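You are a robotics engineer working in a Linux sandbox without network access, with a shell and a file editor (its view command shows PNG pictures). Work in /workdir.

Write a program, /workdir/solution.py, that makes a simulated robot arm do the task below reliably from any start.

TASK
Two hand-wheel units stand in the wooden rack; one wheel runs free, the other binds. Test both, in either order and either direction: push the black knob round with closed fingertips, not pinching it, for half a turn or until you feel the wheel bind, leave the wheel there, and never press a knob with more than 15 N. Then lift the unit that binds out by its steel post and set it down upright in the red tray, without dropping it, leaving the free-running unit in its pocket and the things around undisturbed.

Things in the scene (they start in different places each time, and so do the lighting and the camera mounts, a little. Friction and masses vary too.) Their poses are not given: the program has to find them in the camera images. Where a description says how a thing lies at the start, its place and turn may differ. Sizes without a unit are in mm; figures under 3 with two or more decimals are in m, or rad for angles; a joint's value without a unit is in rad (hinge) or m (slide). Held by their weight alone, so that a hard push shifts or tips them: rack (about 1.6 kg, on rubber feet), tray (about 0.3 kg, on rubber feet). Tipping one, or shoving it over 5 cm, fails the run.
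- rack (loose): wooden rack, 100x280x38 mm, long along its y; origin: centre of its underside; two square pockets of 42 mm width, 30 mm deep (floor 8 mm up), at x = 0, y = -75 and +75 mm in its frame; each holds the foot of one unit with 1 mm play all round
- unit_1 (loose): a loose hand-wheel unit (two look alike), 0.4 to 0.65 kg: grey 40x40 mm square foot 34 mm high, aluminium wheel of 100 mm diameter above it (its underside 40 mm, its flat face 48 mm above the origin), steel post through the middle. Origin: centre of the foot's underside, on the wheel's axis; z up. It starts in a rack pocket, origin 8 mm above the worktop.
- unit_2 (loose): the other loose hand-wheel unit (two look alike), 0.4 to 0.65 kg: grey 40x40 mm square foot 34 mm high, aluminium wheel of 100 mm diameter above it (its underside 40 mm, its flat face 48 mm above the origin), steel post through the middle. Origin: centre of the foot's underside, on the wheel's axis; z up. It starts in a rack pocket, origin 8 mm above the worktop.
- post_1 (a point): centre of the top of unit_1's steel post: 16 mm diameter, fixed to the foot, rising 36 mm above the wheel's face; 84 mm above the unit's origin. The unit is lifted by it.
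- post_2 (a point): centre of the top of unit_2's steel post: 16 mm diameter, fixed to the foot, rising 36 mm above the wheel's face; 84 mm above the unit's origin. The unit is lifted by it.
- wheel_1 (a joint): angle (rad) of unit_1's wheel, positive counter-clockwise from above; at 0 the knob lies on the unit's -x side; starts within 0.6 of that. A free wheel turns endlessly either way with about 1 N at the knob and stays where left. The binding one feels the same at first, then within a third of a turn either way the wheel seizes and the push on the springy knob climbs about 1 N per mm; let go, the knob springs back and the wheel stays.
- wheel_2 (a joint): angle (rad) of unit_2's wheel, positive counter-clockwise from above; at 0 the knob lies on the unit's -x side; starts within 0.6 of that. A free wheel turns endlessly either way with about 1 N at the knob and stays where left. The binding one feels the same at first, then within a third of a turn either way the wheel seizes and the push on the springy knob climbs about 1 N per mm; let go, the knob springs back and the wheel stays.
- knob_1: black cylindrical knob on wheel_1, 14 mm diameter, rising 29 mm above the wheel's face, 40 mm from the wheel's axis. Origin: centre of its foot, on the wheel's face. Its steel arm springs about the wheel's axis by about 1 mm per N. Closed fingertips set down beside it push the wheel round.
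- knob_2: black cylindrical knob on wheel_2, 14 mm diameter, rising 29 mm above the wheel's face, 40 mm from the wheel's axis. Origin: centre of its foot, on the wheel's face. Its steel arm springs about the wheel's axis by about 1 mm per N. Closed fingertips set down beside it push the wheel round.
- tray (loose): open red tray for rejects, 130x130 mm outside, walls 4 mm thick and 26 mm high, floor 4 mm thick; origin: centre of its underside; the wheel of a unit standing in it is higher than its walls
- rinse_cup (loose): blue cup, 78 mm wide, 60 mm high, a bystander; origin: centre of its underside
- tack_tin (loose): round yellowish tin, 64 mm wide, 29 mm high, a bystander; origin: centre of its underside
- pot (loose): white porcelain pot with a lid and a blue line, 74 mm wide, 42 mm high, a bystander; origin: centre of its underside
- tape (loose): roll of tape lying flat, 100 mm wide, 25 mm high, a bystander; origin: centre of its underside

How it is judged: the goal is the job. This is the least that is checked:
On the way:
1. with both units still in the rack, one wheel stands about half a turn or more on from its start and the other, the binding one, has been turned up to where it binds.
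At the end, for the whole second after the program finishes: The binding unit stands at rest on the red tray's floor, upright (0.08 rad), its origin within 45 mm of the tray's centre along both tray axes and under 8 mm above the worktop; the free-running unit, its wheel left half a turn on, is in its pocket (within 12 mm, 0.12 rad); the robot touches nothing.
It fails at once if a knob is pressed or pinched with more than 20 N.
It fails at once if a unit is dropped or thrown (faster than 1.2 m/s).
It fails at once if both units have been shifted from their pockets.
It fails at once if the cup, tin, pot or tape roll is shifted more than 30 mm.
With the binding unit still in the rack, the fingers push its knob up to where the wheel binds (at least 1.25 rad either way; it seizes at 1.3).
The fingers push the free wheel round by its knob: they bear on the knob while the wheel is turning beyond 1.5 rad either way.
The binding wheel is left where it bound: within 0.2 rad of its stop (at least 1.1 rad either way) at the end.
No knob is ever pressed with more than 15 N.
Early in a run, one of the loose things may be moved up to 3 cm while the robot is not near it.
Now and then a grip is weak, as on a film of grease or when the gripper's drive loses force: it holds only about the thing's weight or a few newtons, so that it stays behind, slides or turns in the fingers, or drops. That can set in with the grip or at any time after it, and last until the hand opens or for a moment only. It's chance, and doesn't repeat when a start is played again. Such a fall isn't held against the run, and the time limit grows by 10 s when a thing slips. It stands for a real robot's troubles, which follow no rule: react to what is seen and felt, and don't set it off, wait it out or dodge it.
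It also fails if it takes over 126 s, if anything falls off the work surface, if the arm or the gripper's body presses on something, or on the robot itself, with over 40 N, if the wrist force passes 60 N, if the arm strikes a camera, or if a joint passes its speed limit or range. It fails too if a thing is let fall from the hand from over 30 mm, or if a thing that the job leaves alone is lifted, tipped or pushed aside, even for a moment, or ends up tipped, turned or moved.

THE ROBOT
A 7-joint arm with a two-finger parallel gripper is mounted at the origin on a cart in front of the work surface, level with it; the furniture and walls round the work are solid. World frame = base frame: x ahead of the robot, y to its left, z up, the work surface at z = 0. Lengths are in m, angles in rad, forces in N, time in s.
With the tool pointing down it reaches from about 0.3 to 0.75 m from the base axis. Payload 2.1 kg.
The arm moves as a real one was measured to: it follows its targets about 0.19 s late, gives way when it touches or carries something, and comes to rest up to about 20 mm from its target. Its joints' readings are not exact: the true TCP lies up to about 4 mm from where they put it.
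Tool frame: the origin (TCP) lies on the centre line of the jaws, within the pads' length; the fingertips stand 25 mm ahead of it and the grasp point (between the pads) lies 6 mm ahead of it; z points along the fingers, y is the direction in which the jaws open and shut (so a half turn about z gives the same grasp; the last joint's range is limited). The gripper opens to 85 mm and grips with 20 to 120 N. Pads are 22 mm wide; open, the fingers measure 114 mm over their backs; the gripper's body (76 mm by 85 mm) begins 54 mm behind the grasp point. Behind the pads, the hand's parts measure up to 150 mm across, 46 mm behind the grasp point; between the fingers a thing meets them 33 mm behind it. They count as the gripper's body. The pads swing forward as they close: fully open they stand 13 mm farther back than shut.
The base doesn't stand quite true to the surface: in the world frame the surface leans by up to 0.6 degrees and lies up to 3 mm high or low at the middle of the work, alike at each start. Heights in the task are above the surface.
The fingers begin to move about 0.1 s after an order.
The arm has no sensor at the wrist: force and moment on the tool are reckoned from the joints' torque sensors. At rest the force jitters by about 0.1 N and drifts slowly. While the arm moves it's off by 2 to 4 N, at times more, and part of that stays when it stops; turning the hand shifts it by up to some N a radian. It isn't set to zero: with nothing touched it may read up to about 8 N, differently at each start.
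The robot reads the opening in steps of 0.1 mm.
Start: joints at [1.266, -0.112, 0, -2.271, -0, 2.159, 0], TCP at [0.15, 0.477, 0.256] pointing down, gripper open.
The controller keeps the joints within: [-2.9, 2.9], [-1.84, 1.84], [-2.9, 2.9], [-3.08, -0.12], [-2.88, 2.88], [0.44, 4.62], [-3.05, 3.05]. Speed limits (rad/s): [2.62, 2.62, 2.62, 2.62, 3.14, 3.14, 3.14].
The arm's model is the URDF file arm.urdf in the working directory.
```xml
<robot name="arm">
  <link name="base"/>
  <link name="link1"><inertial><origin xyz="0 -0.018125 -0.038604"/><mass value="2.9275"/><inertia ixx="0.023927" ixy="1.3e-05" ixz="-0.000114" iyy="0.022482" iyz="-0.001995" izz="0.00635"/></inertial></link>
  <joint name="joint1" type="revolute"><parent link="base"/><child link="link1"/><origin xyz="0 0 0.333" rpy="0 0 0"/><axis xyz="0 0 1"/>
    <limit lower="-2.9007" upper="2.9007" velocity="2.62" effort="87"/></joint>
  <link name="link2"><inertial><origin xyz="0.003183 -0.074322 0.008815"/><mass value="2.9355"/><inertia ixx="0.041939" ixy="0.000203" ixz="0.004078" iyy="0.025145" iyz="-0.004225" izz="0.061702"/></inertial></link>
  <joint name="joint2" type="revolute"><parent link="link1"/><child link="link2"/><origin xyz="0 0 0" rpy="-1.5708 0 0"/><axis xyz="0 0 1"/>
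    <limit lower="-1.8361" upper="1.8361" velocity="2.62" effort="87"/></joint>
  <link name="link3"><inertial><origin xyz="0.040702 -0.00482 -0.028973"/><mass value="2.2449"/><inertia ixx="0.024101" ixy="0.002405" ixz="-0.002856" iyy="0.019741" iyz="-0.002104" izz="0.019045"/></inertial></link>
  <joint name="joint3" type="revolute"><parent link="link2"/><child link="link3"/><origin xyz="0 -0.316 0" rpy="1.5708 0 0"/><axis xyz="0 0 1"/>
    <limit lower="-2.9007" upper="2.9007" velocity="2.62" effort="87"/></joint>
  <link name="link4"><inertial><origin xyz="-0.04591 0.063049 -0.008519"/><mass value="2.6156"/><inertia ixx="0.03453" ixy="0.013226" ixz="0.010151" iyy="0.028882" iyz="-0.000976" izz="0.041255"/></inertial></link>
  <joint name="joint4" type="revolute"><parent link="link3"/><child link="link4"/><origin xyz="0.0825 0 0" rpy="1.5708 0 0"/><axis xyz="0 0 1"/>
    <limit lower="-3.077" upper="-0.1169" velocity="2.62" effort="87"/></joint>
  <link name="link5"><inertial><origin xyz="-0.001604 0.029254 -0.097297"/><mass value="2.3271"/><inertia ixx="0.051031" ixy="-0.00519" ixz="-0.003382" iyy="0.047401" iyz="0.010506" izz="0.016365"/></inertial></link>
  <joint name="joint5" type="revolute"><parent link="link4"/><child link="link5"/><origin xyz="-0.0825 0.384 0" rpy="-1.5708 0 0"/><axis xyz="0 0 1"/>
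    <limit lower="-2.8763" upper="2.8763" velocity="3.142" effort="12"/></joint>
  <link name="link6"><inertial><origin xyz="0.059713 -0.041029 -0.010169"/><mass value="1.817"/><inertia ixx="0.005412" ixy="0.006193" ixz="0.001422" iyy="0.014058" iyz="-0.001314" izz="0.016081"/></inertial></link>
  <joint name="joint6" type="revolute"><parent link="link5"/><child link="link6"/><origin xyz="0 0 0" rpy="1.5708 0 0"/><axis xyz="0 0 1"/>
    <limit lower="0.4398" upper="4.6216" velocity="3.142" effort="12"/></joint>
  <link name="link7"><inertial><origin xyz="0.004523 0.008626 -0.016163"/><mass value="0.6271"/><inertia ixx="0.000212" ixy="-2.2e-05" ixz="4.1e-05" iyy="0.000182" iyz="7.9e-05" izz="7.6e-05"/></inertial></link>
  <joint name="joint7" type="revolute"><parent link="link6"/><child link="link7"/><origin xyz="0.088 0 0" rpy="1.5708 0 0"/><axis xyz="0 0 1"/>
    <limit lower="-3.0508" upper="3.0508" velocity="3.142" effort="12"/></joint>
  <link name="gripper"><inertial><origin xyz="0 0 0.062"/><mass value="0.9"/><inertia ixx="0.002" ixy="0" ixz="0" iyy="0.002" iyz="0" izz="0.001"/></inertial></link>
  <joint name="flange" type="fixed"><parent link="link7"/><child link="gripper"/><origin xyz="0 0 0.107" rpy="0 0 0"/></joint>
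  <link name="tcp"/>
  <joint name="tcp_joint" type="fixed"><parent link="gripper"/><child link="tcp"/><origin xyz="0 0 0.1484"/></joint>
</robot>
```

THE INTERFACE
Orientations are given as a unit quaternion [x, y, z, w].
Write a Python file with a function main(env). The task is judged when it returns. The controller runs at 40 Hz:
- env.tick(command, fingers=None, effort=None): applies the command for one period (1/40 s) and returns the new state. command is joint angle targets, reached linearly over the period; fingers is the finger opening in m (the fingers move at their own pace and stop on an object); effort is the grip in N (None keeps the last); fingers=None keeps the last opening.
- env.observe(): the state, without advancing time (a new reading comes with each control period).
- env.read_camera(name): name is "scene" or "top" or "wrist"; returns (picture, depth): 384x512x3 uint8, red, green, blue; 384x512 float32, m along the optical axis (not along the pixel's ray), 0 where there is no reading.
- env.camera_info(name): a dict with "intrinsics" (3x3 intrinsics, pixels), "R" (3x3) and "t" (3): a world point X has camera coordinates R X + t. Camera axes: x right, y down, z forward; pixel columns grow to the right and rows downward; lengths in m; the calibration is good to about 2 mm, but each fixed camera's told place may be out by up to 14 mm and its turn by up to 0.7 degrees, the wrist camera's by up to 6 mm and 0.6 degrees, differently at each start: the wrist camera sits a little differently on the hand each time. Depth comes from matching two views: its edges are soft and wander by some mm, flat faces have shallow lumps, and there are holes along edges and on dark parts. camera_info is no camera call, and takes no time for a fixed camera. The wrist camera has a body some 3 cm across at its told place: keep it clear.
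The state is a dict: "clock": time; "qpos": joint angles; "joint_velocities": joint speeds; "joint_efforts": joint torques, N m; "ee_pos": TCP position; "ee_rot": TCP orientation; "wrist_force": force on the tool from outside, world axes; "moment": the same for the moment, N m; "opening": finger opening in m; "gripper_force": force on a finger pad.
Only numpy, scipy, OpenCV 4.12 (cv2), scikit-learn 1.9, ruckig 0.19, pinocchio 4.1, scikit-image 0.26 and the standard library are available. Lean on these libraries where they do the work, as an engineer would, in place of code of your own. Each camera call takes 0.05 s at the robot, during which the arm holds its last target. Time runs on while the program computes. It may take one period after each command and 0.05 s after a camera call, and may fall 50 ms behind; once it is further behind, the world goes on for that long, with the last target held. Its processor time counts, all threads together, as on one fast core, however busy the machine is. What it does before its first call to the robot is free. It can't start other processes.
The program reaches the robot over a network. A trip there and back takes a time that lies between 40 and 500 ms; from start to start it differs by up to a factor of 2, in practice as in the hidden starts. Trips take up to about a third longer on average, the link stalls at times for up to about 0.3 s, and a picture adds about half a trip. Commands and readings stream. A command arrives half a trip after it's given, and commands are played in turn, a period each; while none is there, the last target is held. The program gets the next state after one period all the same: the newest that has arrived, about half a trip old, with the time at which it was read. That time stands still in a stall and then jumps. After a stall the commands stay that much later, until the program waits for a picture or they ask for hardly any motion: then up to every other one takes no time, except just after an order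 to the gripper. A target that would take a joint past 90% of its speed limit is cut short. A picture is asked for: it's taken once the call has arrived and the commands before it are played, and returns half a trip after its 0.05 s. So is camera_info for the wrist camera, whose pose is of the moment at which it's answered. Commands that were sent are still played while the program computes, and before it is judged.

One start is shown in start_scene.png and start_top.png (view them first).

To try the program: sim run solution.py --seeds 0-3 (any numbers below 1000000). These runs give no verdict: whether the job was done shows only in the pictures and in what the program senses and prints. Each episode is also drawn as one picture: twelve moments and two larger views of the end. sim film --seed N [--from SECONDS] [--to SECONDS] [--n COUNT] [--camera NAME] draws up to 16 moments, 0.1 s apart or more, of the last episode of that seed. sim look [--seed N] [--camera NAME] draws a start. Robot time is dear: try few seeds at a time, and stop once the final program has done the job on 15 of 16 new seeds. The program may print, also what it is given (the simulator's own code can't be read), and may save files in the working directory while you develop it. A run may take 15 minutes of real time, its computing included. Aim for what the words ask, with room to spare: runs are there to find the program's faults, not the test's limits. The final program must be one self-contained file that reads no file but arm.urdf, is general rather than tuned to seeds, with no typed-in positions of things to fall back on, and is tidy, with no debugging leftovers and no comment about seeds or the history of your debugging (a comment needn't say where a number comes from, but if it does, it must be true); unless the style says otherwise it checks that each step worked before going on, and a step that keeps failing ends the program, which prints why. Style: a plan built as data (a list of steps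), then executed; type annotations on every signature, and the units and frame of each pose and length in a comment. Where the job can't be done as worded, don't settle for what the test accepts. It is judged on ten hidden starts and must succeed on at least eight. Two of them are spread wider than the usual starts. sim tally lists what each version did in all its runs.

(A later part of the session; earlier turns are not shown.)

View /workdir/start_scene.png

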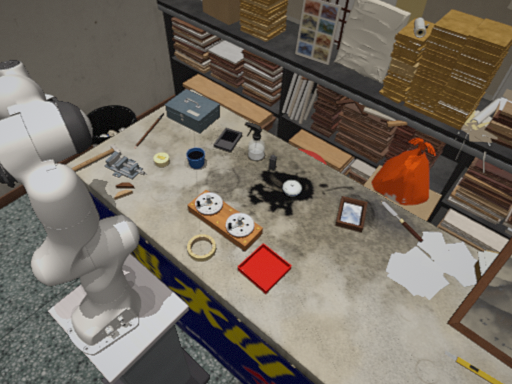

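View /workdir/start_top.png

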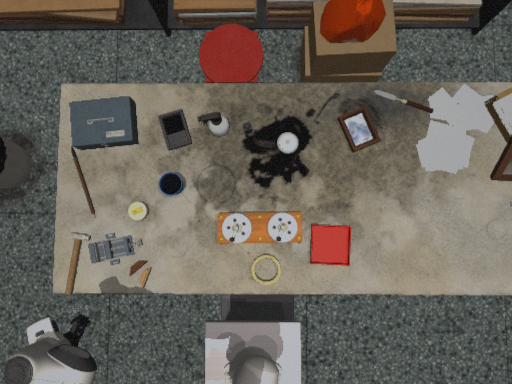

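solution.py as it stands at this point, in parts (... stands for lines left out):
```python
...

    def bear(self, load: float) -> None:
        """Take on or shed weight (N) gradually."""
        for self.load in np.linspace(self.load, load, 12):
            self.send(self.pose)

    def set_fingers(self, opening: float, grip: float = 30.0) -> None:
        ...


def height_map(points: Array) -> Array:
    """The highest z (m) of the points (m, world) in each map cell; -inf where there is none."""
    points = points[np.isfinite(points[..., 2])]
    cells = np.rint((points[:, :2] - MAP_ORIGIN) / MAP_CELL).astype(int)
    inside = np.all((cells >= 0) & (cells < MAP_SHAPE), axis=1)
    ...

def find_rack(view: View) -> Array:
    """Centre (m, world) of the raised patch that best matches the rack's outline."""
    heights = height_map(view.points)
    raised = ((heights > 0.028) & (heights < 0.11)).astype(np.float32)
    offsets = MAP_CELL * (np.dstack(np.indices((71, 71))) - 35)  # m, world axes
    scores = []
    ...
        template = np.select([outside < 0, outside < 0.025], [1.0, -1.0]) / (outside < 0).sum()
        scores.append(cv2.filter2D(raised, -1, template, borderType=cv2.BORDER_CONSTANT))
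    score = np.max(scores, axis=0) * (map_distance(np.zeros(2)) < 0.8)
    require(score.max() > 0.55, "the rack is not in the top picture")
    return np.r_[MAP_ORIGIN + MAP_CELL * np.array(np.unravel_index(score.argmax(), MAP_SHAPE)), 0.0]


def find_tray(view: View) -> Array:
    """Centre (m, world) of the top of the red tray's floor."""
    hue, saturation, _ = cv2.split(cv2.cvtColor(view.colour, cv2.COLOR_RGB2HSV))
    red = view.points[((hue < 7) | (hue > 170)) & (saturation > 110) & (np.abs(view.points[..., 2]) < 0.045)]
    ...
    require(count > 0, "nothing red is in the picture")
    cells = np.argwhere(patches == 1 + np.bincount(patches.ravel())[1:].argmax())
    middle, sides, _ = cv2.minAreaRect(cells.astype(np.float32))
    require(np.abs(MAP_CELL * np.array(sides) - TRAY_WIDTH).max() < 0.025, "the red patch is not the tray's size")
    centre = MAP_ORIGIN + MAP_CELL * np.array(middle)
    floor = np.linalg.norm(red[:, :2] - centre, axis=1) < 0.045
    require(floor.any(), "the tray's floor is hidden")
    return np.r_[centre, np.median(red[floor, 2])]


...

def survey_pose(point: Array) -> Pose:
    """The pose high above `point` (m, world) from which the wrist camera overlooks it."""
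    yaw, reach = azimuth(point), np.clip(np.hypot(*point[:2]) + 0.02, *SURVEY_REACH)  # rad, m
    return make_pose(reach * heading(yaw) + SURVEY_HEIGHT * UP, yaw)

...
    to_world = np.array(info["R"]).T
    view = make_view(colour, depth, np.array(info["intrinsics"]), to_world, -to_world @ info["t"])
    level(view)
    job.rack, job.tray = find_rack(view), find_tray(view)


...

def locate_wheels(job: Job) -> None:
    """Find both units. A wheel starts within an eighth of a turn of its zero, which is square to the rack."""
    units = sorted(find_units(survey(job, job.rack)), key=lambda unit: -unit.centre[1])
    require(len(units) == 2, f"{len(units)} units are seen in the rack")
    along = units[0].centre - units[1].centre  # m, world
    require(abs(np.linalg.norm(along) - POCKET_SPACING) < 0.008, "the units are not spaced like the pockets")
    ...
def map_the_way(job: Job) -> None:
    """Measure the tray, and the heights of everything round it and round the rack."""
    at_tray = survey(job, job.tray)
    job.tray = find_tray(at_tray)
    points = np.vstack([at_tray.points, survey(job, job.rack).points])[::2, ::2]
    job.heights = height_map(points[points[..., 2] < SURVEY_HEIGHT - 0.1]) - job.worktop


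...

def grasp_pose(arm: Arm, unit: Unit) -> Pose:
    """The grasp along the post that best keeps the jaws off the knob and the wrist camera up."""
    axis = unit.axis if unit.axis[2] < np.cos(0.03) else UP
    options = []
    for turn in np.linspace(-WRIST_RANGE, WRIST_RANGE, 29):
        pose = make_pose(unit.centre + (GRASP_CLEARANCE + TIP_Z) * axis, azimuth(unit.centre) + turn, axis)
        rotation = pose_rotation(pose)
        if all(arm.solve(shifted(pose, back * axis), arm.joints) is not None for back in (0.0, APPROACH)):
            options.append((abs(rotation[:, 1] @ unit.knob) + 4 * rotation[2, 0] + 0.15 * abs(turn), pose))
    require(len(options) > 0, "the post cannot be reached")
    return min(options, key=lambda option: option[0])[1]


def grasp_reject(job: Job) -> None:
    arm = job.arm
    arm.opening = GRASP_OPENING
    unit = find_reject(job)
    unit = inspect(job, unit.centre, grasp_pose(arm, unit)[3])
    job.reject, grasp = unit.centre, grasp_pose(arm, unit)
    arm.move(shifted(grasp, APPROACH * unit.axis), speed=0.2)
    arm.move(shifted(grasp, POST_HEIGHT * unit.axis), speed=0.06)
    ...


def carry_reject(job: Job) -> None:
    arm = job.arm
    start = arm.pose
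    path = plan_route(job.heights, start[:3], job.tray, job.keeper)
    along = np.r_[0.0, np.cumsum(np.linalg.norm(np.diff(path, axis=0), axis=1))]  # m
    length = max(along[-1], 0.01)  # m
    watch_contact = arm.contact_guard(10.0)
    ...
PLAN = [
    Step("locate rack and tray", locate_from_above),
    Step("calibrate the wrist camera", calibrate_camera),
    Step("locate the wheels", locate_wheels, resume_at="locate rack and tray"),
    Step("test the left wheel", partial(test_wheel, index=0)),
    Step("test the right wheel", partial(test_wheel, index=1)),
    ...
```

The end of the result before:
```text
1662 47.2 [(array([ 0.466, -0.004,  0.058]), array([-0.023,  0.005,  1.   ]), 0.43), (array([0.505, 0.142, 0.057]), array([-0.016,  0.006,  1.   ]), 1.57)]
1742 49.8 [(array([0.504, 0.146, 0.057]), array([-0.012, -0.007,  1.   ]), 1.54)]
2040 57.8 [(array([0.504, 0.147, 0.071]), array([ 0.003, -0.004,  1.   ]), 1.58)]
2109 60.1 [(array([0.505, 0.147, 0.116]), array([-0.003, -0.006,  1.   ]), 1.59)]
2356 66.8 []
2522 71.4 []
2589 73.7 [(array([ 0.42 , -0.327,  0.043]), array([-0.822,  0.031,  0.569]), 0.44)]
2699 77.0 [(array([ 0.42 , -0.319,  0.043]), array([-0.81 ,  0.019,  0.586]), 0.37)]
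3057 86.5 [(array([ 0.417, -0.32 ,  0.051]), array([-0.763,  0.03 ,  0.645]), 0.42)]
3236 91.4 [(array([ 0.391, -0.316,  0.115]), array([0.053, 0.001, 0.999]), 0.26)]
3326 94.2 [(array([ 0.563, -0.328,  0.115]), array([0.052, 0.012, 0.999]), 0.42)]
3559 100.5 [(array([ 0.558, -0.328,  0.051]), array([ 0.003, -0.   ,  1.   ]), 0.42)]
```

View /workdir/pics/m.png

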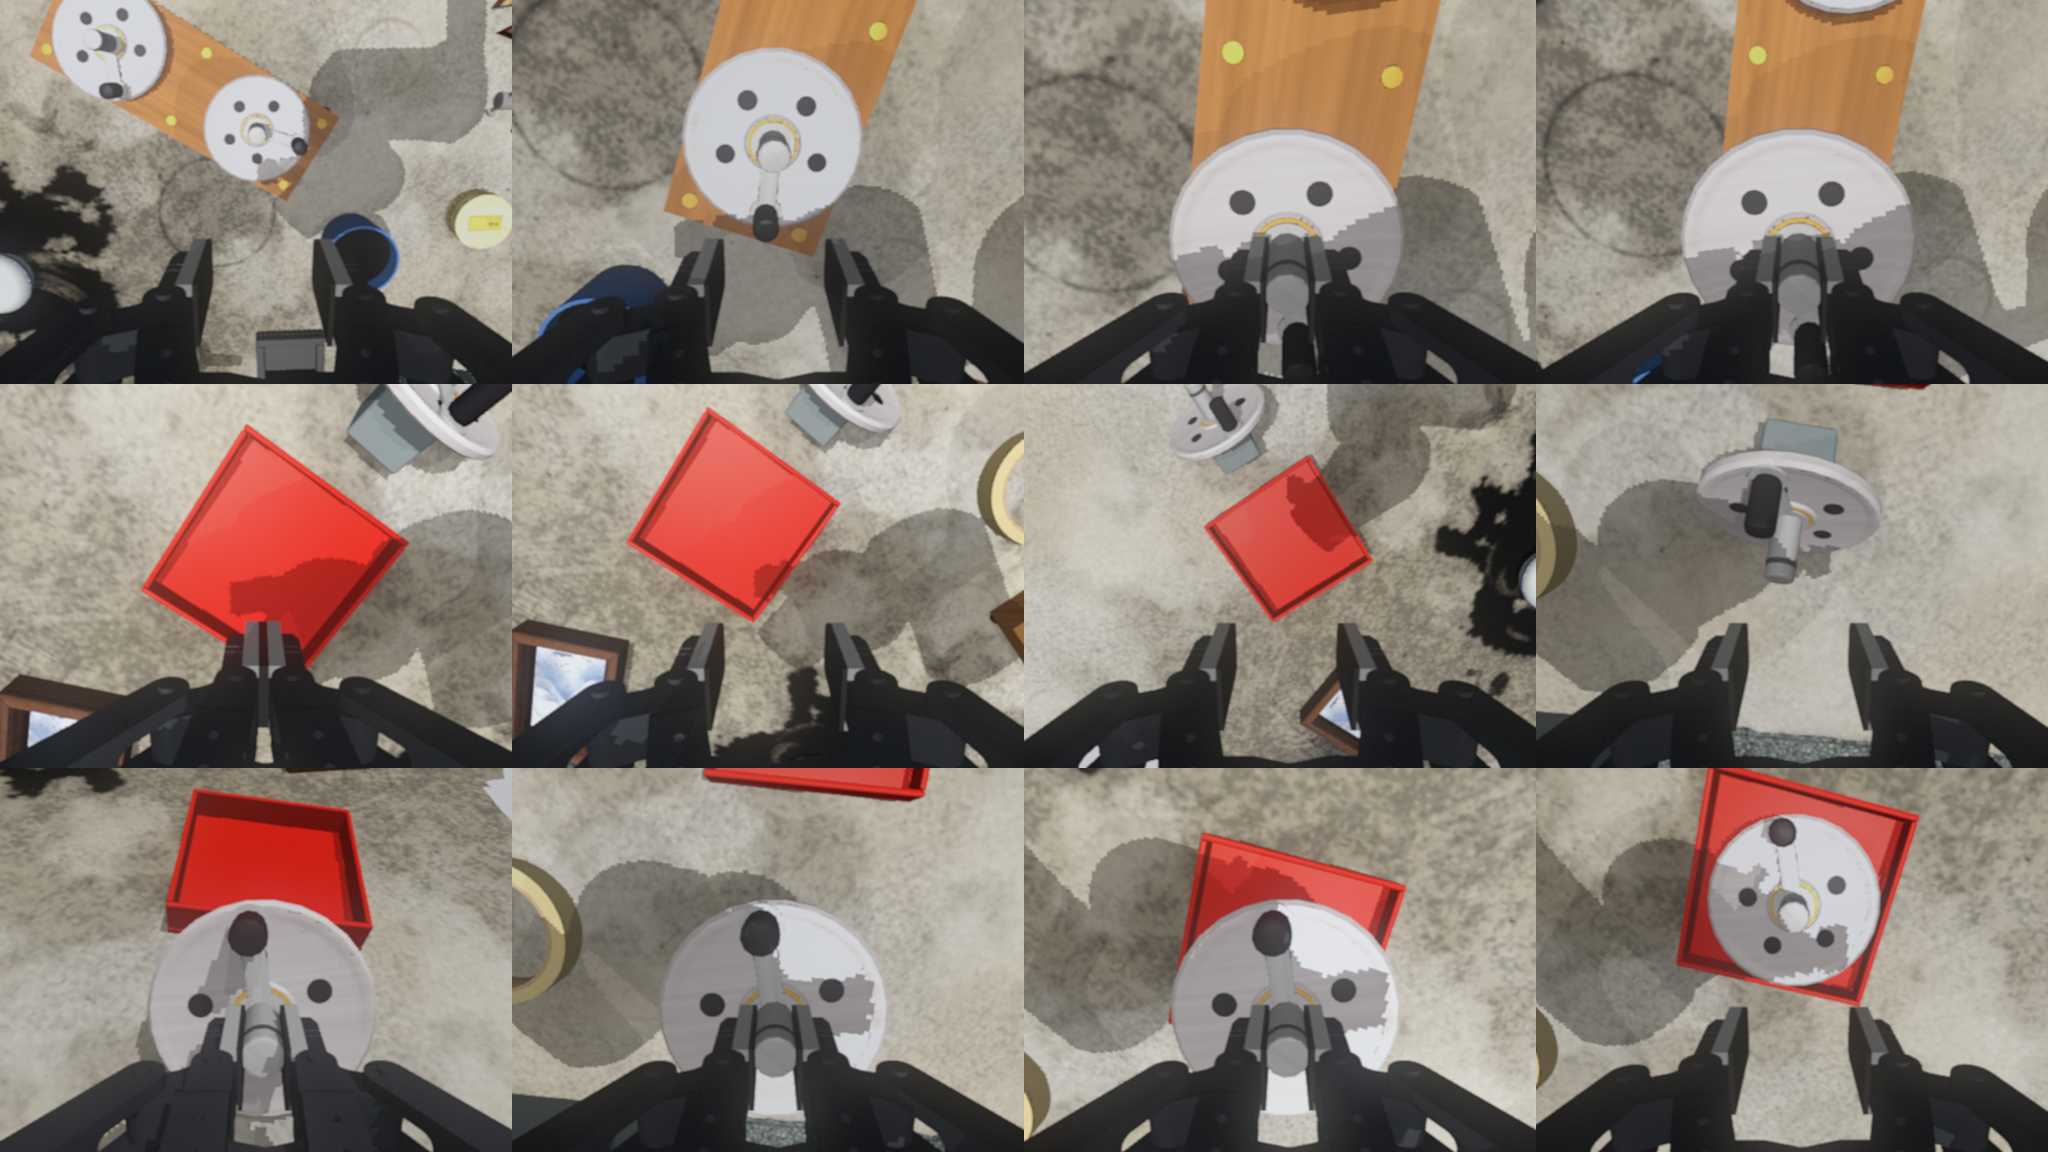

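```bash
cd /workdir; python - <<'E'
s=open('solution.py').read()
def rep(a,b):
    global s
    assert s.count(a)==1,a
    s=s.replace(a,b)
rep("np.clip(np.hypot(*point[:2]) + 0.02, *SURVEY_REACH)","np.clip(np.hypot(*point[:2]), *SURVEY_REACH)")
rep('''    heights = height_map(view.points)
    raised = ((heights > 0.028) & (heights < 0.11)).astype(np.float32)''','''    heights = height_map(view.points)  # m
    raised = ((heights > 0.028) & (heights < 0.11)).astype(np.float32)''')
rep('''    """The highest z (m) of the points (m, world) in each map cell; -inf where there is none."""
    points = points[np.isfinite(points[..., 2])]''','''    """The highest z (m) of the points (m, world) below the hand in each map cell; -inf where there is none."""
    points = points[points[..., 2] < SURVEY_HEIGHT - 0.1]''')
rep('''    job.heights = height_map(points[points[..., 2] < SURVEY_HEIGHT - 0.1]) - job.worktop''','''    job.heights = height_map(points) - job.worktop''')
rep("[::2, ::2]\n","[::2, ::2]  # m, world\n")
rep('"the rack is not in the top picture"','"the rack is not in the picture"')
rep('''def find_tray(view: View) -> Array:
    """Centre (m, world) of the top of the red tray's floor."""''','''def find_tray(view: View) -> tuple[Array, bool]:
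    """Centre (m, world) of the top of the red tray's floor, and whether the whole tray is seen."""''')
rep('''    require(np.abs(MAP_CELL * np.array(sides) - TRAY_WIDTH).max() < 0.025, "the red patch is not the tray's size")
    centre = MAP_ORIGIN + MAP_CELL * np.array(middle)''','''    whole = bool(np.abs(MAP_CELL * np.array(sides) - TRAY_WIDTH).max() < 0.018)
    centre = MAP_ORIGIN + MAP_CELL * np.array(middle)  # m, world''')
rep("return np.r_[centre, np.median(red[floor, 2])]","return np.r_[centre, np.median(red[floor, 2])], whole")
rep("job.rack, job.tray = find_rack(view), find_tray(view)","job.rack, job.tray = find_rack(view), find_tray(view)[0]")
rep('''    job.tray = find_tray(at_tray)
''','''    job.tray, whole = find_tray(at_tray)
    require(whole, "the tray is not seen whole")
''')
rep('''    units = sorted(find_units(survey(job, job.rack)), key=lambda unit: -unit.centre[1])
''','''    view = survey(job, job.rack)
    job.rack = find_rack(view)
    units = sorted(find_units(view), key=lambda unit: -unit.centre[1])
''')
rep('''locate_wheels, resume_at="locate rack and tray")''','locate_wheels)')
rep("np.cos(0.03)","np.cos(0.04)")
rep('''            options.append((abs(rotation[:, 1] @ unit.knob) + 4 * rotation[2, 0] + 0.15 * abs(turn), pose))''','''            cost = abs(rotation[:, 1] @ unit.knob) + 4 * rotation[2, 0] + 0.15 * abs(pose[3] - arm.pose[3])
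            options.append((cost, pose))''')
rep('''        for self.load in np.linspace(self.load, load, 12):
''','''        for weight in np.linspace(self.load, load, 12):
            self.load = weight
''')
rep('''    arm = job.arm
    arm.rest()
    if holds_post''','''    arm = job.arm
    if arm.pose[2] > SURVEY_HEIGHT - 0.05:  # the search failed: the hand is high up and empty
        return
    arm.rest()
    if holds_post''')
open('solution.py','w').write(s)
E
cat solution.py | sed -n 60,800p
```

```text
TIP_CLEARANCE = 0.011  # m, fingertips above the wheel face
SET_DOWN_GAP = 0.009  # m, between pad and knob along the knob's orbit
PUSH_SPEED = 0.022  # m/s along the orbit
FEEL_SPEED = 0.011  # m/s along the orbit, where the wheel may seize
FEEL_ZONE = (1.0, 1.55)  # rad from the wheel's zero
BIND_FORCE = 4.0  # N, the push that counts as binding
TURN_MARGIN = 0.21  # rad beyond half a turn

# Moving a unit.
GRIP_FORCE = 80.0  # N
GRASP_OPENING = 0.040  # m
GRASP_CLEARANCE = 0.008  # m, fingertips above the wheel face
APPROACH = 0.065  # m along the post, from the grasp to where the hand is clear of the unit
CARRY_HEIGHT = 0.066  # m, foot above the worktop: a unit that slides down the fingers still clears the rack
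PLACE_TOLERANCE = 0.030  # m, from the tray's centre

# Looking (m).
SURVEY_HEIGHT = 0.30  # TCP above the world's z = 0
SURVEY_REACH = (0.34, 0.72)  # TCP from the base axis
LOOK_HEIGHT = 0.095  # TCP above the wheel face
LOOK_OFFSET = 0.040  # TCP past the wheel's axis along tool x, so that the fingers hide nothing

# Maps of the worktop (m, world x and y; axis 0 of a map is x).
MAP_ORIGIN = np.array([0.15, -0.70])
MAP_CELL = 0.005
MAP_SHAPE = (150, 280)


class StepFailed(Exception):
    """A step did not have the effect that it should."""


def require(condition: bool, reason: str) -> None:
    if not condition:
        raise StepFailed(reason)


# ---------------------------------------------------------------- geometry

def wrap(angle: float, near: float = 0.0) -> float:
    """The angle (rad) equivalent to `angle` that is closest to `near`."""
    return near + (angle - near + np.pi) % (2 * np.pi) - np.pi


def heading(angle: float) -> Array:
    """Horizontal unit vector at an azimuth (rad, world frame)."""
    return np.array([np.cos(angle), np.sin(angle), 0.0])


def azimuth(vector: Array) -> float:
    """Azimuth (rad) of a vector in the world frame."""
    return float(np.arctan2(vector[1], vector[0]))


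def make_pose(position: Array, yaw: float, axis: Array = UP) -> Pose:
    """Pose with the TCP at `position` (m, world) and the tool pointing against `axis` (world)."""
    tilt = np.cross(UP, axis) / np.sinc(np.arccos(min(axis[2], 1.0)) / np.pi)
    return np.r_[position, yaw, tilt[:2]]


def pose_rotation(pose: Pose) -> Array:
    """Rotation from the tool frame to the world frame."""
    down = np.column_stack([heading(pose[3]), heading(pose[3] - np.pi / 2), -UP])
    return pin.exp3(np.r_[pose[4:], 0.0]) @ down


def shifted(pose: Pose, offset: Array) -> Pose:
    """`pose` moved by `offset` (m, world)."""
    return pose + np.r_[offset, 0.0, 0.0, 0.0]


def progress(speed: float, acceleration: float) -> Iterator[float]:
    """A smooth run from 0 to 1, one value a period; the limits are in 1/s and 1/s^2."""
    request, trajectory = ruckig.InputParameter(1), ruckig.Trajectory(1)
    request.current_position, request.target_position = [0.0], [1.0]
    request.max_velocity, request.max_acceleration = [speed], [acceleration]
    request.max_jerk = [8 * acceleration]
    ruckig.Ruckig(1).calculate(request, trajectory)
    for time in np.arange(PERIOD, trajectory.duration + PERIOD, PERIOD):
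        yield trajectory.at_time(min(time, trajectory.duration))[0][0]


# ---------------------------------------------------------------- the arm

class Arm:
    """Streams TCP poses to the robot, making up for its joints' friction and for its load."""

    def __init__(self, env: Any) -> None:
        self.env = env
        self.model = pin.buildModelFromUrdf("arm.urdf")
        self.data = self.model.createData()
        self.tcp = self.model.getFrameId("tcp")
        self.state = env.observe()
        self.joints = np.array(self.state["qpos"])  # rad, where the joints are meant to be
        self.pose = make_pose(self.position, azimuth(self.rotation[:, 0]))  # where the TCP is meant to be
        self.trim = np.zeros(3)  # m, world: added to the pose to cancel the error seen at rest
        self.sliding = np.zeros(7)  # -1..1, the way each joint last moved
        self.load = 0.0  # N, weight in the hand
        self.opening: float | None = None  # m
        self.grip: float | None = None  # N
        self.trip = 0.5  # s, network round trip; an upper bound until it has been measured

    @property
    def position(self) -> Array:
        """Measured TCP position (m, world)."""
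        return np.array(self.state["ee_pos"])

    @property
    def rotation(self) -> Array:
        """Measured rotation from the tool frame to the world frame."""
        return Rotation.from_quat(self.state["ee_rot"]).as_matrix()

    @property
    def force(self) -> Array:
        """Force on the tool (N, world axes), with the sensors' unknown offset."""
        return np.array(self.state["wrist_force"])

    def jacobian(self, joints: Array) -> Array:
        return pin.computeFrameJacobian(self.model, self.data, joints, self.tcp, pin.LOCAL_WORLD_ALIGNED)

    def solve(self, pose: Pose, joints: Array) -> Array | None:
        """Joint angles (rad) near `joints` for a pose, with joint 3 at zero; None if out of reach."""
        rotation = pose_rotation(pose)
        for _ in range(20):
            pin.framesForwardKinematics(self.model, self.data, joints)
            now = self.data.oMf[self.tcp]
            error = np.r_[pose[:3] - now.translation, pin.log3(rotation @ now.rotation.T), -joints[2]]
            if np.abs(error).max() < 1e-6:
                room = np.minimum(joints - self.model.lowerPositionLimit, self.model.upperPositionLimit - joints)
                return joints if room.min() > 0.1 else None
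            step = np.linalg.solve(np.vstack([self.jacobian(joints), np.eye(7)[2]]), error)
            joints = joints + step / max(1.0, np.abs(step).max() / 0.5)
        return None

    def send(self, pose: Pose) -> None:
        """Aim at `pose` for one period."""
        joints = self.solve(shifted(pose, self.trim), self.joints)
        require(joints is not None, f"the pose {np.round(pose, 3)} is out of reach")
        self.sliding = np.clip(self.sliding + np.clip((joints - self.joints) / 2e-4, -0.4, 0.4), -1, 1)
        jacobian = self.jacobian(joints)
        stiffness = np.diag(JOINT_STIFFNESS) + jacobian.T * TOOL_STIFFNESS @ jacobian
        torque = FRICTION_SHARE * JOINT_FRICTION * self.sliding + JOINT_BIAS + jacobian[2] * (SAG_FORCE + self.load)
        self.pose, self.joints = pose, joints
        self.state = self.env.tick(joints + np.linalg.solve(stiffness, torque), self.opening, self.grip)

    def hold(self, seconds: float) -> None:
        for _ in range(round(seconds / PERIOD)):
            self.send(self.pose)

    def move(self, goal: Pose, speed: float = 0.30, watch: Callable[[], None] | None = None) -> None:
        """Go straight to `goal` at up to `speed` (m/s), calling `watch` after every period."""
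        start, change = self.pose, goal - self.pose
        span = max(np.linalg.norm(change[:3]), 0.2 * abs(change[3]), 0.5 * np.linalg.norm(change[4:]), 1e-3)  # m
        for share in progress(speed / span, max(2 * speed, 0.15) / span):
            self.send(start + share * change)
            if watch:
                watch()

    def rest(self) -> None:
        """Wait until the readings show the arm at rest after the last command."""
        self.hold(self.trip + 0.3)
        for _ in range(30):
            if np.abs(self.state["joint_velocities"]).max() < 0.005:
                return
            self.send(self.pose)

    def settle(self, tolerance: float) -> None:
        """Trim until the TCP rests within `tolerance` (m) of its pose."""
        self.rest()
        for _ in range(3):
            error = self.pose[:3] - self.position  # m, world
            if np.linalg.norm(error) < tolerance:
                return
            for _ in range(6):
                self.trim += 0.7 * error / 6
                self.send(self.pose)
            self.rest()
        require(np.linalg.norm(self.pose[:3] - self.position) < 3 * tolerance, "the arm does not reach its pose")

    def bear(self, load: float) -> None:
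        """Take on or shed weight (N) gradually."""
        for weight in np.linspace(self.load, load, 12):
            self.load = weight
            self.send(self.pose)

    def set_fingers(self, opening: float, grip: float = 30.0) -> None:
        """Order an opening (m) and grip (N) and wait until the fingers have stopped."""
        self.opening, self.grip = opening, grip
        self.hold(self.trip + 0.3)
        for _ in range(12):
            before = self.state["opening"]
            self.hold(0.15)
            if abs(self.state["opening"] - before) < 3e-4:
                return

    def contact_guard(self, limit: float) -> Callable[[], None]:
        """A watch that fails once the force has changed by `limit` (N) from what it is now."""
        start, change = self.force, np.zeros(3)

        def watch() -> None:
            change[:] += 0.25 * (self.force - start - change)
            require(np.linalg.norm(change) < limit, "the hand met something")

        return watch


# ---------------------------------------------------------------- seeing

@dataclass
class View:
    """A picture with a point for each pixel."""
    colour: Array  # RGB
    depth: Array  # m along the optical axis, 0 where unknown
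    points: Array  # m, world; NaN where unknown
    focal: float  # pixels


@dataclass
class Unit:
    """A hand-wheel unit as seen."""
    centre: Array  # m, world: centre of the wheel's face
    axis: Array  # unit vector, world: along the post
    knob: Array  # unit vector, world: from the axis to the knob


def make_view(colour: Array, depth: Array, intrinsics: Array, rotation: Array, origin: Array) -> View:
    """`rotation` turns camera axes into world axes; `origin` (m, world) is the camera's place."""
    depth = cv2.medianBlur(depth, 3)
    rows, columns = np.indices(depth.shape)
    rays = np.dstack([columns, rows, np.ones_like(rows)]) @ (rotation @ np.linalg.inv(intrinsics)).T
    return View(colour, depth, origin + rays * np.where(depth > 0, depth, np.nan)[..., None], intrinsics[0, 0])


class WristCamera:
    """The wrist camera, posed from the joint readings."""

    def __init__(self, arm: Arm) -> None:
        self.arm = arm
        asked = arm.env.observe()["clock"]
        info = arm.env.camera_info("wrist")
        arm.state = arm.env.observe()
        arm.trip = float(np.clip(arm.state["clock"] - asked, 0.1, 0.6))
        self.intrinsics = np.array(info["intrinsics"])
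        to_world = np.array(info["R"]).T
        self.rotation = arm.rotation.T @ to_world  # camera axes to tool axes
        self.origin = arm.rotation.T @ (-to_world @ info["t"] - arm.position)  # m, tool frame

    def look(self) -> View:
        """Take a picture with the arm at rest."""
        arm = self.arm
        for pause in (0.45, 0.2, 0.2):
            arm.hold(pause)
            colour, depth = arm.env.read_camera("wrist")
            arm.state = arm.env.observe()
            if np.abs(arm.state["joint_velocities"]).max() < 0.02:
                break
        return make_view(colour, depth, self.intrinsics, arm.rotation @ self.rotation,
                         arm.position + arm.rotation @ self.origin)

    def in_tool_frame(self, view: View) -> Array:
        """The known points (m, tool frame) of a picture just taken."""
        return (view.points[view.depth > 0] - self.arm.position) @ self.arm.rotation

    def calibrate(self) -> None:
        """Correct the camera's place on the hand so that it sees the shut pads where they are."""
        x, y, z = self.in_tool_frame(self.look()).T
        fingers = (np.abs(x) < 0.025) & (np.abs(y) < 0.025) & (np.abs(z - 0.007) < 0.007)
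        require(fingers.sum() > 100, "the fingertips are not in the wrist picture")
        middle = np.median(y[fingers])
        pads = np.abs(y - middle) < 0.004
        side = np.median(x[fingers & pads])
        rear = pads & (np.abs(x - side - 0.010) < 0.007) & (np.abs(z - PAD_REAR_Z) < 0.010)
        require(rear.sum() > 10, "the pads' rear end is not in the wrist picture")
        error = np.array([side + PAD_HALF_WIDTH, middle, np.median(z[rear]) - PAD_REAR_Z])  # m, tool frame
        require(np.linalg.norm(error) < 0.012, "the pads are not where they should be in the wrist picture")
        self.origin -= error


def height_map(points: Array) -> Array:
    """The highest z (m) of the points (m, world) below the hand in each map cell; -inf where there is none."""
    points = points[points[..., 2] < SURVEY_HEIGHT - 0.1]
    cells = np.rint((points[:, :2] - MAP_ORIGIN) / MAP_CELL).astype(int)
    inside = np.all((cells >= 0) & (cells < MAP_SHAPE), axis=1)
    heights = np.full(MAP_SHAPE, -np.inf)
    np.maximum.at(heights, tuple(cells[inside].T), points[inside, 2])
    return heights


def map_distance(point: Array) -> Array:
    """Horizontal distance (m) of each map cell from `point` (m, world)."""
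    return np.linalg.norm(MAP_ORIGIN + MAP_CELL * np.dstack(np.indices(MAP_SHAPE)) - point[:2], axis=2)


def level(view: View) -> None:
    """Shift a fixed camera's heights so that the worktop is at z = 0."""
    x, y, z = np.moveaxis(view.points, 2, 0)
    sample = view.points[(x > 0.3) & (np.hypot(x, y) < 0.85) & (np.abs(z) < 0.08)][::10]
    require(len(sample) > 200, "the worktop is not in the top picture")
    basis = np.c_[sample[:, :2], np.ones(len(sample))]
    a, b, c = least_squares(lambda plane: basis @ plane - sample[:, 2], [0, 0, np.median(sample[:, 2])],
                            loss="cauchy", f_scale=0.003).x
    view.points[..., 2] -= a * x + b * y + c


def find_rack(view: View) -> Array:
    """Centre (m, world) of the raised patch that best matches the rack's outline."""
    heights = height_map(view.points)  # m
    raised = ((heights > 0.028) & (heights < 0.11)).astype(np.float32)
    offsets = MAP_CELL * (np.dstack(np.indices((71, 71))) - 35)  # m, world axes
    scores = []
    for turn in np.arange(0, np.pi, np.pi / 24):
        outside = (np.abs(offsets @ pin.exp3(turn * UP)[:2, :2]) - np.array(RACK_SIZE) / 2).max(axis=2)  # m
        template = np.select([outside < 0, outside < 0.025], [1.0, -1.0]) / (outside < 0).sum()
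        scores.append(cv2.filter2D(raised, -1, template, borderType=cv2.BORDER_CONSTANT))
    score = np.max(scores, axis=0) * (map_distance(np.zeros(2)) < 0.8)
    require(score.max() > 0.55, "the rack is not in the picture")
    return np.r_[MAP_ORIGIN + MAP_CELL * np.array(np.unravel_index(score.argmax(), MAP_SHAPE)), 0.0]


def find_tray(view: View) -> tuple[Array, bool]:
    """Centre (m, world) of the top of the red tray's floor, and whether the whole tray is seen."""
    hue, saturation, _ = cv2.split(cv2.cvtColor(view.colour, cv2.COLOR_RGB2HSV))
    red = view.points[((hue < 7) | (hue > 170)) & (saturation > 110) & (np.abs(view.points[..., 2]) < 0.045)]
    patches, count = ndimage.label(ndimage.binary_opening(np.isfinite(height_map(red)), np.ones((2, 2))))
< truncated lines 325-424 >
...red moves

def survey_pose(point: Array) -> Pose:
    """The pose high above `point` (m, world) from which the wrist camera overlooks it."""
    yaw, reach = azimuth(point), np.clip(np.hypot(*point[:2]), *SURVEY_REACH)  # rad, m
    return make_pose(reach * heading(yaw) + SURVEY_HEIGHT * UP, yaw)


def survey(job: Job, point: Array) -> View:
    """A wrist picture from high above `point` (m, world)."""
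    job.arm.move(survey_pose(point), speed=0.4)
    return job.camera.look()


def inspect(job: Job, centre: Array, yaw: float) -> Unit:
    """Look closely, with the hand at `yaw` (rad), at the unit expected at `centre` (m, world)."""
    job.arm.move(make_pose(centre + LOOK_HEIGHT * UP + LOOK_OFFSET * heading(yaw), yaw))
    near = [unit for unit in find_units(job.camera.look()) if np.linalg.norm(unit.centre - centre) < 0.05]
    require(len(near) == 1, "the unit is not where it was expected")
    return near[0]


def withdraw(job: Job, distance: float) -> None:
    """Draw the hand back along its own axis by `distance` (m)."""
    job.arm.move(shifted(job.arm.pose, -distance * pose_rotation(job.arm.pose)[:, 2]), speed=0.15)


# ---------------------------------------------------------------- steps: finding the things

def locate_from_above(job: Job) -> None:
    colour, depth = job.arm.env.read_camera("top")
    info = job.arm.env.camera_info("top")
    to_world = np.array(info["R"]).T
    view = make_view(colour, depth, np.array(info["intrinsics"]), to_world, -to_world @ info["t"])
    level(view)
    job.rack, job.tray = find_rack(view), find_tray(view)[0]


def calibrate_camera(job: Job) -> None:
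    job.arm.opening, job.arm.grip = 0.0, 30.0
    job.arm.move(survey_pose(job.rack), speed=0.4)
    job.camera.calibrate()


def locate_wheels(job: Job) -> None:
    """Find both units. A wheel starts within an eighth of a turn of its zero, which is square to the rack."""
    view = survey(job, job.rack)
    job.rack = find_rack(view)
    units = sorted(find_units(view), key=lambda unit: -unit.centre[1])
    require(len(units) == 2, f"{len(units)} units are seen in the rack")
    along = units[0].centre - units[1].centre  # m, world
    require(abs(np.linalg.norm(along) - POCKET_SPACING) < 0.008, "the units are not spaced like the pockets")
    job.rack = (units[0].centre + units[1].centre) / 2
    job.worktop = job.rack[2] - FACE_IN_RACK
    job.wheels = []
    for unit in units:
        angle = wrap(4 * (azimuth(unit.knob) - azimuth(along))) / 4
        job.wheels.append(Wheel(unit, azimuth(unit.knob) - angle, np.copysign(1.0, angle), abs(angle), abs(angle)))


def map_the_way(job: Job) -> None:
    """Measure the tray, and the heights of everything round it and round the rack."""
    at_tray = survey(job, job.tray)
    job.tray, whole = find_tray(at_tray)
    require(whole, "the tray is not seen whole")
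    points = np.vstack([at_tray.points, survey(job, job.rack).points])[::2, ::2]  # m, world
    job.heights = height_map(points) - job.worktop


# ---------------------------------------------------------------- steps: testing a wheel

def pushing_pose(wheel: Wheel, angle: float) -> Pose:
    """The pose at which the side of the shut pads touches the knob at a wheel angle (rad).

    Tool x points along the push. The hand turns with the wheel, except in the zone where the wheel
    may seize, because turning shifts the force reading.
    """
    centre = wheel.unit.centre
    facing = np.interp(angle, [-1.0, 0.0, *FEEL_ZONE, 2.6, 5.0], [-1.0, 0.0, SEIZE_ANGLE, SEIZE_ANGLE, 2.6, 5.0])
    halfway = wheel.start + np.pi / 2
    yaw = wrap(wheel.zero + wheel.direction * (halfway + np.pi / 2), azimuth(centre))
    yaw = np.clip(yaw + wheel.direction * (facing - halfway),
                  azimuth(centre) - WRIST_RANGE, azimuth(centre) + WRIST_RANGE)
    knob = centre + KNOB_ORBIT * heading(wheel.zero + wheel.direction * angle)  # m, world
    return make_pose(knob - (KNOB_RADIUS + PAD_HALF_WIDTH) * heading(yaw) + (TIP_CLEARANCE + TIP_Z) * UP, yaw)


def push_round(arm: Arm, wheel: Wheel, angle: float) -> tuple[float, float]:
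    """Push from `angle` (rad) through the half turn or until the wheel resists, then back off the knob.

    Returns the farthest wheel angle (rad) that the pads reached and the hardest push (N).
    """
    goal = wheel.start + np.pi + TURN_MARGIN
    reached, forces = [angle], [arm.force]  # rad and N (world axes), one for each reading

    def advance(to: float) -> float:
        """Aim at a wheel angle (rad) and return the push (N).

        The pad force reads half of a push on the pads' side. Should the knob bear on another part
        of the fingers, the push shows as a rise of the wrist force over the last 11 mm or so.
        """
        arm.send(pushing_pose(wheel, to))
        ahead = arm.rotation[:, 0]
        radial = arm.position + (KNOB_RADIUS + PAD_HALF_WIDTH) * ahead - wheel.unit.centre  # m, world
        reached.append(wheel.angle_of(radial, reached[-1]))
        forces.append(arm.force)
        outward = heading(azimuth(radial))
        stray = (radial @ outward - KNOB_ORBIT) * outward + (arm.position[2] - arm.pose[2]) * UP  # m, world
        arm.trim -= 0.6 * PERIOD * stray
        behind = KNOB_ORBIT * (reached[-1] - np.array(reached))  # m
        earlier = np.abs(behind - 0.011) < 0.004
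        baseline = np.mean(np.array(forces)[earlier] if earlier.sum() > 5 else forces[:40], axis=0)
        rise = (baseline - np.mean(forces[-8:], axis=0)) @ ahead  # N
        return float(max(2 * arm.state["gripper_force"], rise - 1.0))

    speed, push = 0.0, 0.0  # m/s, N
    while angle < goal and push < BIND_FORCE:
        feeling = angle > FEEL_ZONE[0] and reached[-1] < FEEL_ZONE[1]
        speed += np.clip((FEEL_SPEED if feeling else PUSH_SPEED) - speed, -0.002, 0.002)
        angle += speed * PERIOD / KNOB_ORBIT
        push = max(push, advance(angle))
    clear = (angle if push < BIND_FORCE else reached[-1]) - 0.012 / KNOB_ORBIT  # rad
    dwell = [0.0] * (14 if push < BIND_FORCE else 0)
    for share in dwell + list(progress(2.0, 8.0)) + [1.0] * round(arm.trip / PERIOD):
        push = max(push, advance(angle + share * (clear - angle)))
    return max(reached), push


def test_wheel(job: Job, index: int) -> None:
    """Push one wheel round, and confirm by eye what was felt."""
    arm, wheel = job.arm, job.wheels[index]
    wheel.unit = inspect(job, wheel.unit.centre, pushing_pose(wheel, wheel.angle)[3])
    wheel.angle = wheel.angle_of(wheel.unit.knob, wheel.angle)
    behind = wheel.angle - SET_DOWN_GAP / KNOB_ORBIT  # rad
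    down = pushing_pose(wheel, behind)
    above = shifted(down, (POST_HEIGHT - TIP_CLEARANCE + 0.010) * UP)
    arm.move(shifted(above, 0.01 * UP), speed=0.15)
    arm.move(above, speed=0.05)
    arm.settle(0.003)
    try:
        arm.move(down, speed=0.03, watch=arm.contact_guard(7.0))
        arm.settle(0.004)
        farthest, push = push_round(arm, wheel, behind)
    finally:
        withdraw(job, 0.05)
    wheel.angle = farthest
    wheel.unit = inspect(job, wheel.unit.centre, arm.pose[3])
    wheel.angle = wheel.angle_of(wheel.unit.knob, farthest)
    spring = KNOB_ORBIT * (farthest - wheel.angle)  # m
    print(f"  from {wheel.start:.2f} to {wheel.angle:.2f} rad; hardest push {push:.1f} N; "
          f"knob sprang back {1000 * spring:.1f} mm")
    wheel.binds = bool(wheel.angle - wheel.start < np.pi)
    if wheel.binds:
        require(push >= BIND_FORCE, "the wheel has neither bound nor come half a turn")
        require(abs(wheel.angle - SEIZE_ANGLE) < 0.3 and 0.004 < spring < 0.02,
                "what resisted the push was not the wheel binding")


def choose_reject(job: Job) -> None:
    require(sum(wheel.binds for wheel in job.wheels) == 1, "the tests do not show exactly one binding wheel")
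    job.keeper, job.reject = (wheel.unit.centre for wheel in sorted(job.wheels, key=lambda wheel: wheel.binds))


# ---------------------------------------------------------------- steps: moving the binding unit

def holds_post(arm: Arm) -> bool:
    return abs(arm.state["opening"] - POST_WIDTH) < 0.006


def watch_grip(job: Job) -> None:
    """Fail if the post has left the fingers; else note where the unit is."""
    require(holds_post(job.arm), "the unit slipped out of the fingers")
    job.reject = job.arm.position + job.hang * job.arm.rotation[:, 2]


def measure_hang(job: Job) -> float:
    """Look at the held unit, update `job.hang`, and return how far (m) it has slid since the last look."""
    x, y, z = job.camera.in_tool_frame(job.camera.look()).T
    face = (x < -0.018) & (np.hypot(x, y) < 0.045) & (z > TIP_Z) & (z < TIP_Z + POST_HEIGHT + 0.005)
    watch_grip(job)
    require(face.sum() > 500, "the unit is not seen in the hand")
    before, job.hang = job.hang, float(np.median(z[face]))
    return job.hang - before


def grasp_pose(arm: Arm, unit: Unit) -> Pose:
    """The grasp along the post that best keeps the jaws off the knob and the wrist camera up."""
    axis = unit.axis if unit.axis[2] < np.cos(0.04) else UP
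    options = []
    for turn in np.linspace(-WRIST_RANGE, WRIST_RANGE, 29):
        pose = make_pose(unit.centre + (GRASP_CLEARANCE + TIP_Z) * axis, azimuth(unit.centre) + turn, axis)
        rotation = pose_rotation(pose)
        if all(arm.solve(shifted(pose, back * axis), arm.joints) is not None for back in (0.0, APPROACH)):
            cost = abs(rotation[:, 1] @ unit.knob) + 4 * rotation[2, 0] + 0.15 * abs(pose[3] - arm.pose[3])
            options.append((cost, pose))
    require(len(options) > 0, "the post cannot be reached")
    return min(options, key=lambda option: option[0])[1]


def find_reject(job: Job) -> Unit:
    """Search round the binding unit's last known place, with an empty hand."""
    for offset in ((0.0, 0.0, 0.0), (0.07, 0.07, 0.0), (-0.07, -0.07, 0.0)):  # m, world
        units = [unit for unit in find_units(survey(job, job.reject + offset))
                 if np.linalg.norm(unit.centre - job.keeper) > 0.04]
        if units:
            return min(units, key=lambda unit: np.linalg.norm(unit.centre - job.reject))
    raise StepFailed("the binding unit is not to be seen")


def grasp_reject(job: Job) -> None:
    arm = job.arm
    arm.opening = GRASP_OPENING
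    unit = find_reject(job)
    unit = inspect(job, unit.centre, grasp_pose(arm, unit)[3])
    job.reject, grasp = unit.centre, grasp_pose(arm, unit)
    arm.move(shifted(grasp, APPROACH * unit.axis), speed=0.2)
    arm.move(shifted(grasp, POST_HEIGHT * unit.axis), speed=0.06)
    arm.settle(0.004)
    arm.move(grasp, speed=0.04, watch=arm.contact_guard(9.0))
    arm.settle(0.002)
    arm.set_fingers(0.0, GRIP_FORCE)
    job.hang = GRASP_CLEARANCE + TIP_Z
    require(holds_post(arm), "the fingers did not close on the post")
    require(arm.state["gripper_force"] > GRIP_FORCE / 2, "the grip is weak")


def lift_reject(job: Job) -> None:
    """Lift straight up, first a little to see that the unit comes along."""
    arm, watch = job.arm, partial(watch_grip, job)
    arm.bear(UNIT_WEIGHT)
    arm.move(shifted(arm.pose, 0.014 * UP), speed=0.04, watch=watch)
    require(measure_hang(job) < 0.005, "the unit slides in the fingers")
    require(arm.state["gripper_force"] > GRIP_FORCE / 2, "the grip has weakened")
    for _ in range(2):
        height = job.worktop + CARRY_HEIGHT + FACE_ABOVE_FOOT + job.hang  # m, world z of the TCP
        arm.move(np.r_[arm.pose[:2], max(height, arm.pose[2]), arm.pose[3:]], speed=0.06, watch=watch)
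        if arm.pose[4:].any():
            arm.move(make_pose(arm.pose[:3], arm.pose[3]), watch=watch)
        if measure_hang(job) < 0.003:
            return
    raise StepFailed("the unit keeps sliding in the fingers")


def carry_reject(job: Job) -> None:
    arm = job.arm
    start = arm.pose
    path = plan_route(job.heights, start[:3], job.tray, job.keeper)
    along = np.r_[0.0, np.cumsum(np.linalg.norm(np.diff(path, axis=0), axis=1))]  # m
    length = max(along[-1], 0.01)  # m
    watch_contact = arm.contact_guard(10.0)
    for share in progress(0.15 / length, 0.3 / length):
        place = np.array([np.interp(share * length, along, coordinate) for coordinate in path.T])  # m, world
        arm.send(make_pose(np.r_[place, start[2]], start[3] + azimuth(place) - azimuth(start)))
        watch_grip(job)
        watch_contact()
    measure_hang(job)


def set_reject_down(job: Job) -> None:
    arm = job.arm
    standing = job.tray[2] + FACE_ABOVE_FOOT + job.hang  # m, world z of the TCP
    sag = arm.pose[2] - arm.position[2]  # m
    for height, speed in ((standing + 0.010, 0.08), (standing - 0.006, 0.02)):
        arm.move(np.r_[arm.pose[:2], height + sag, arm.pose[3:]], speed=speed, watch=partial(watch_grip, job))
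    let_go(job)


def let_go(job: Job) -> None:
    """Let the unit's weight bear on what is under it, open the fingers and draw back."""
    job.arm.bear(0.0)
    job.arm.hold(0.2)
    job.arm.set_fingers(GRASP_OPENING)
    withdraw(job, APPROACH)


def recover_grip(job: Job) -> None:
    """After a failed grasp or a slip, lower whatever is still held until it stands, and let go."""
    arm = job.arm
    if arm.pose[2] > SURVEY_HEIGHT - 0.05:  # the search failed: the hand is high up and empty
        return
    arm.rest()
    if holds_post(arm) and arm.load > 0:
        hanging, support = arm.force[2], 0.0  # N, world z
        lowest = job.worktop + 0.03  # m, world z of the TCP
        while holds_post(arm) and support < 6.5 and arm.pose[2] > lowest:
            arm.send(shifted(arm.pose, -0.02 * PERIOD * UP))
            support += 0.25 * (arm.force[2] - hanging - support)
        arm.move(np.r_[arm.pose[:2], arm.position[2], arm.pose[3:]])
    let_go(job)


def check_placed(job: Job) -> None:
    unit = inspect(job, job.reject, job.arm.pose[3])
    job.reject = unit.centre
    offset = unit.centre - FACE_ABOVE_FOOT * unit.axis - job.tray  # m, world: the foot from the floor's centre
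    tilt = np.arccos(min(unit.axis[2], 1.0))  # rad
    print(f"  foot {np.round(1000 * offset, 1)} mm from the centre of the tray's floor; tilt {tilt:.3f} rad")
    require(np.hypot(*offset[:2]) < PLACE_TOLERANCE and abs(offset[2]) < 0.005 and tilt < 0.06,
            "the unit does not stand upright in the middle of the tray")


# ---------------------------------------------------------------- the plan

@dataclass(frozen=True)
class Step:
    name: str
    action: Callable[[Job], None]  # raises StepFailed unless it worked
    attempts: int = 3
    recover: Callable[[Job], None] | None = None  # run after a failure
    resume_at: str | None = None  # the step to go on from after a failure; by default this one


PLAN = [
    Step("locate rack and tray", locate_from_above),
    Step("calibrate the wrist camera", calibrate_camera),
    Step("locate the wheels", locate_wheels),
    Step("test the left wheel", partial(test_wheel, index=0)),
    Step("test the right wheel", partial(test_wheel, index=1)),
```

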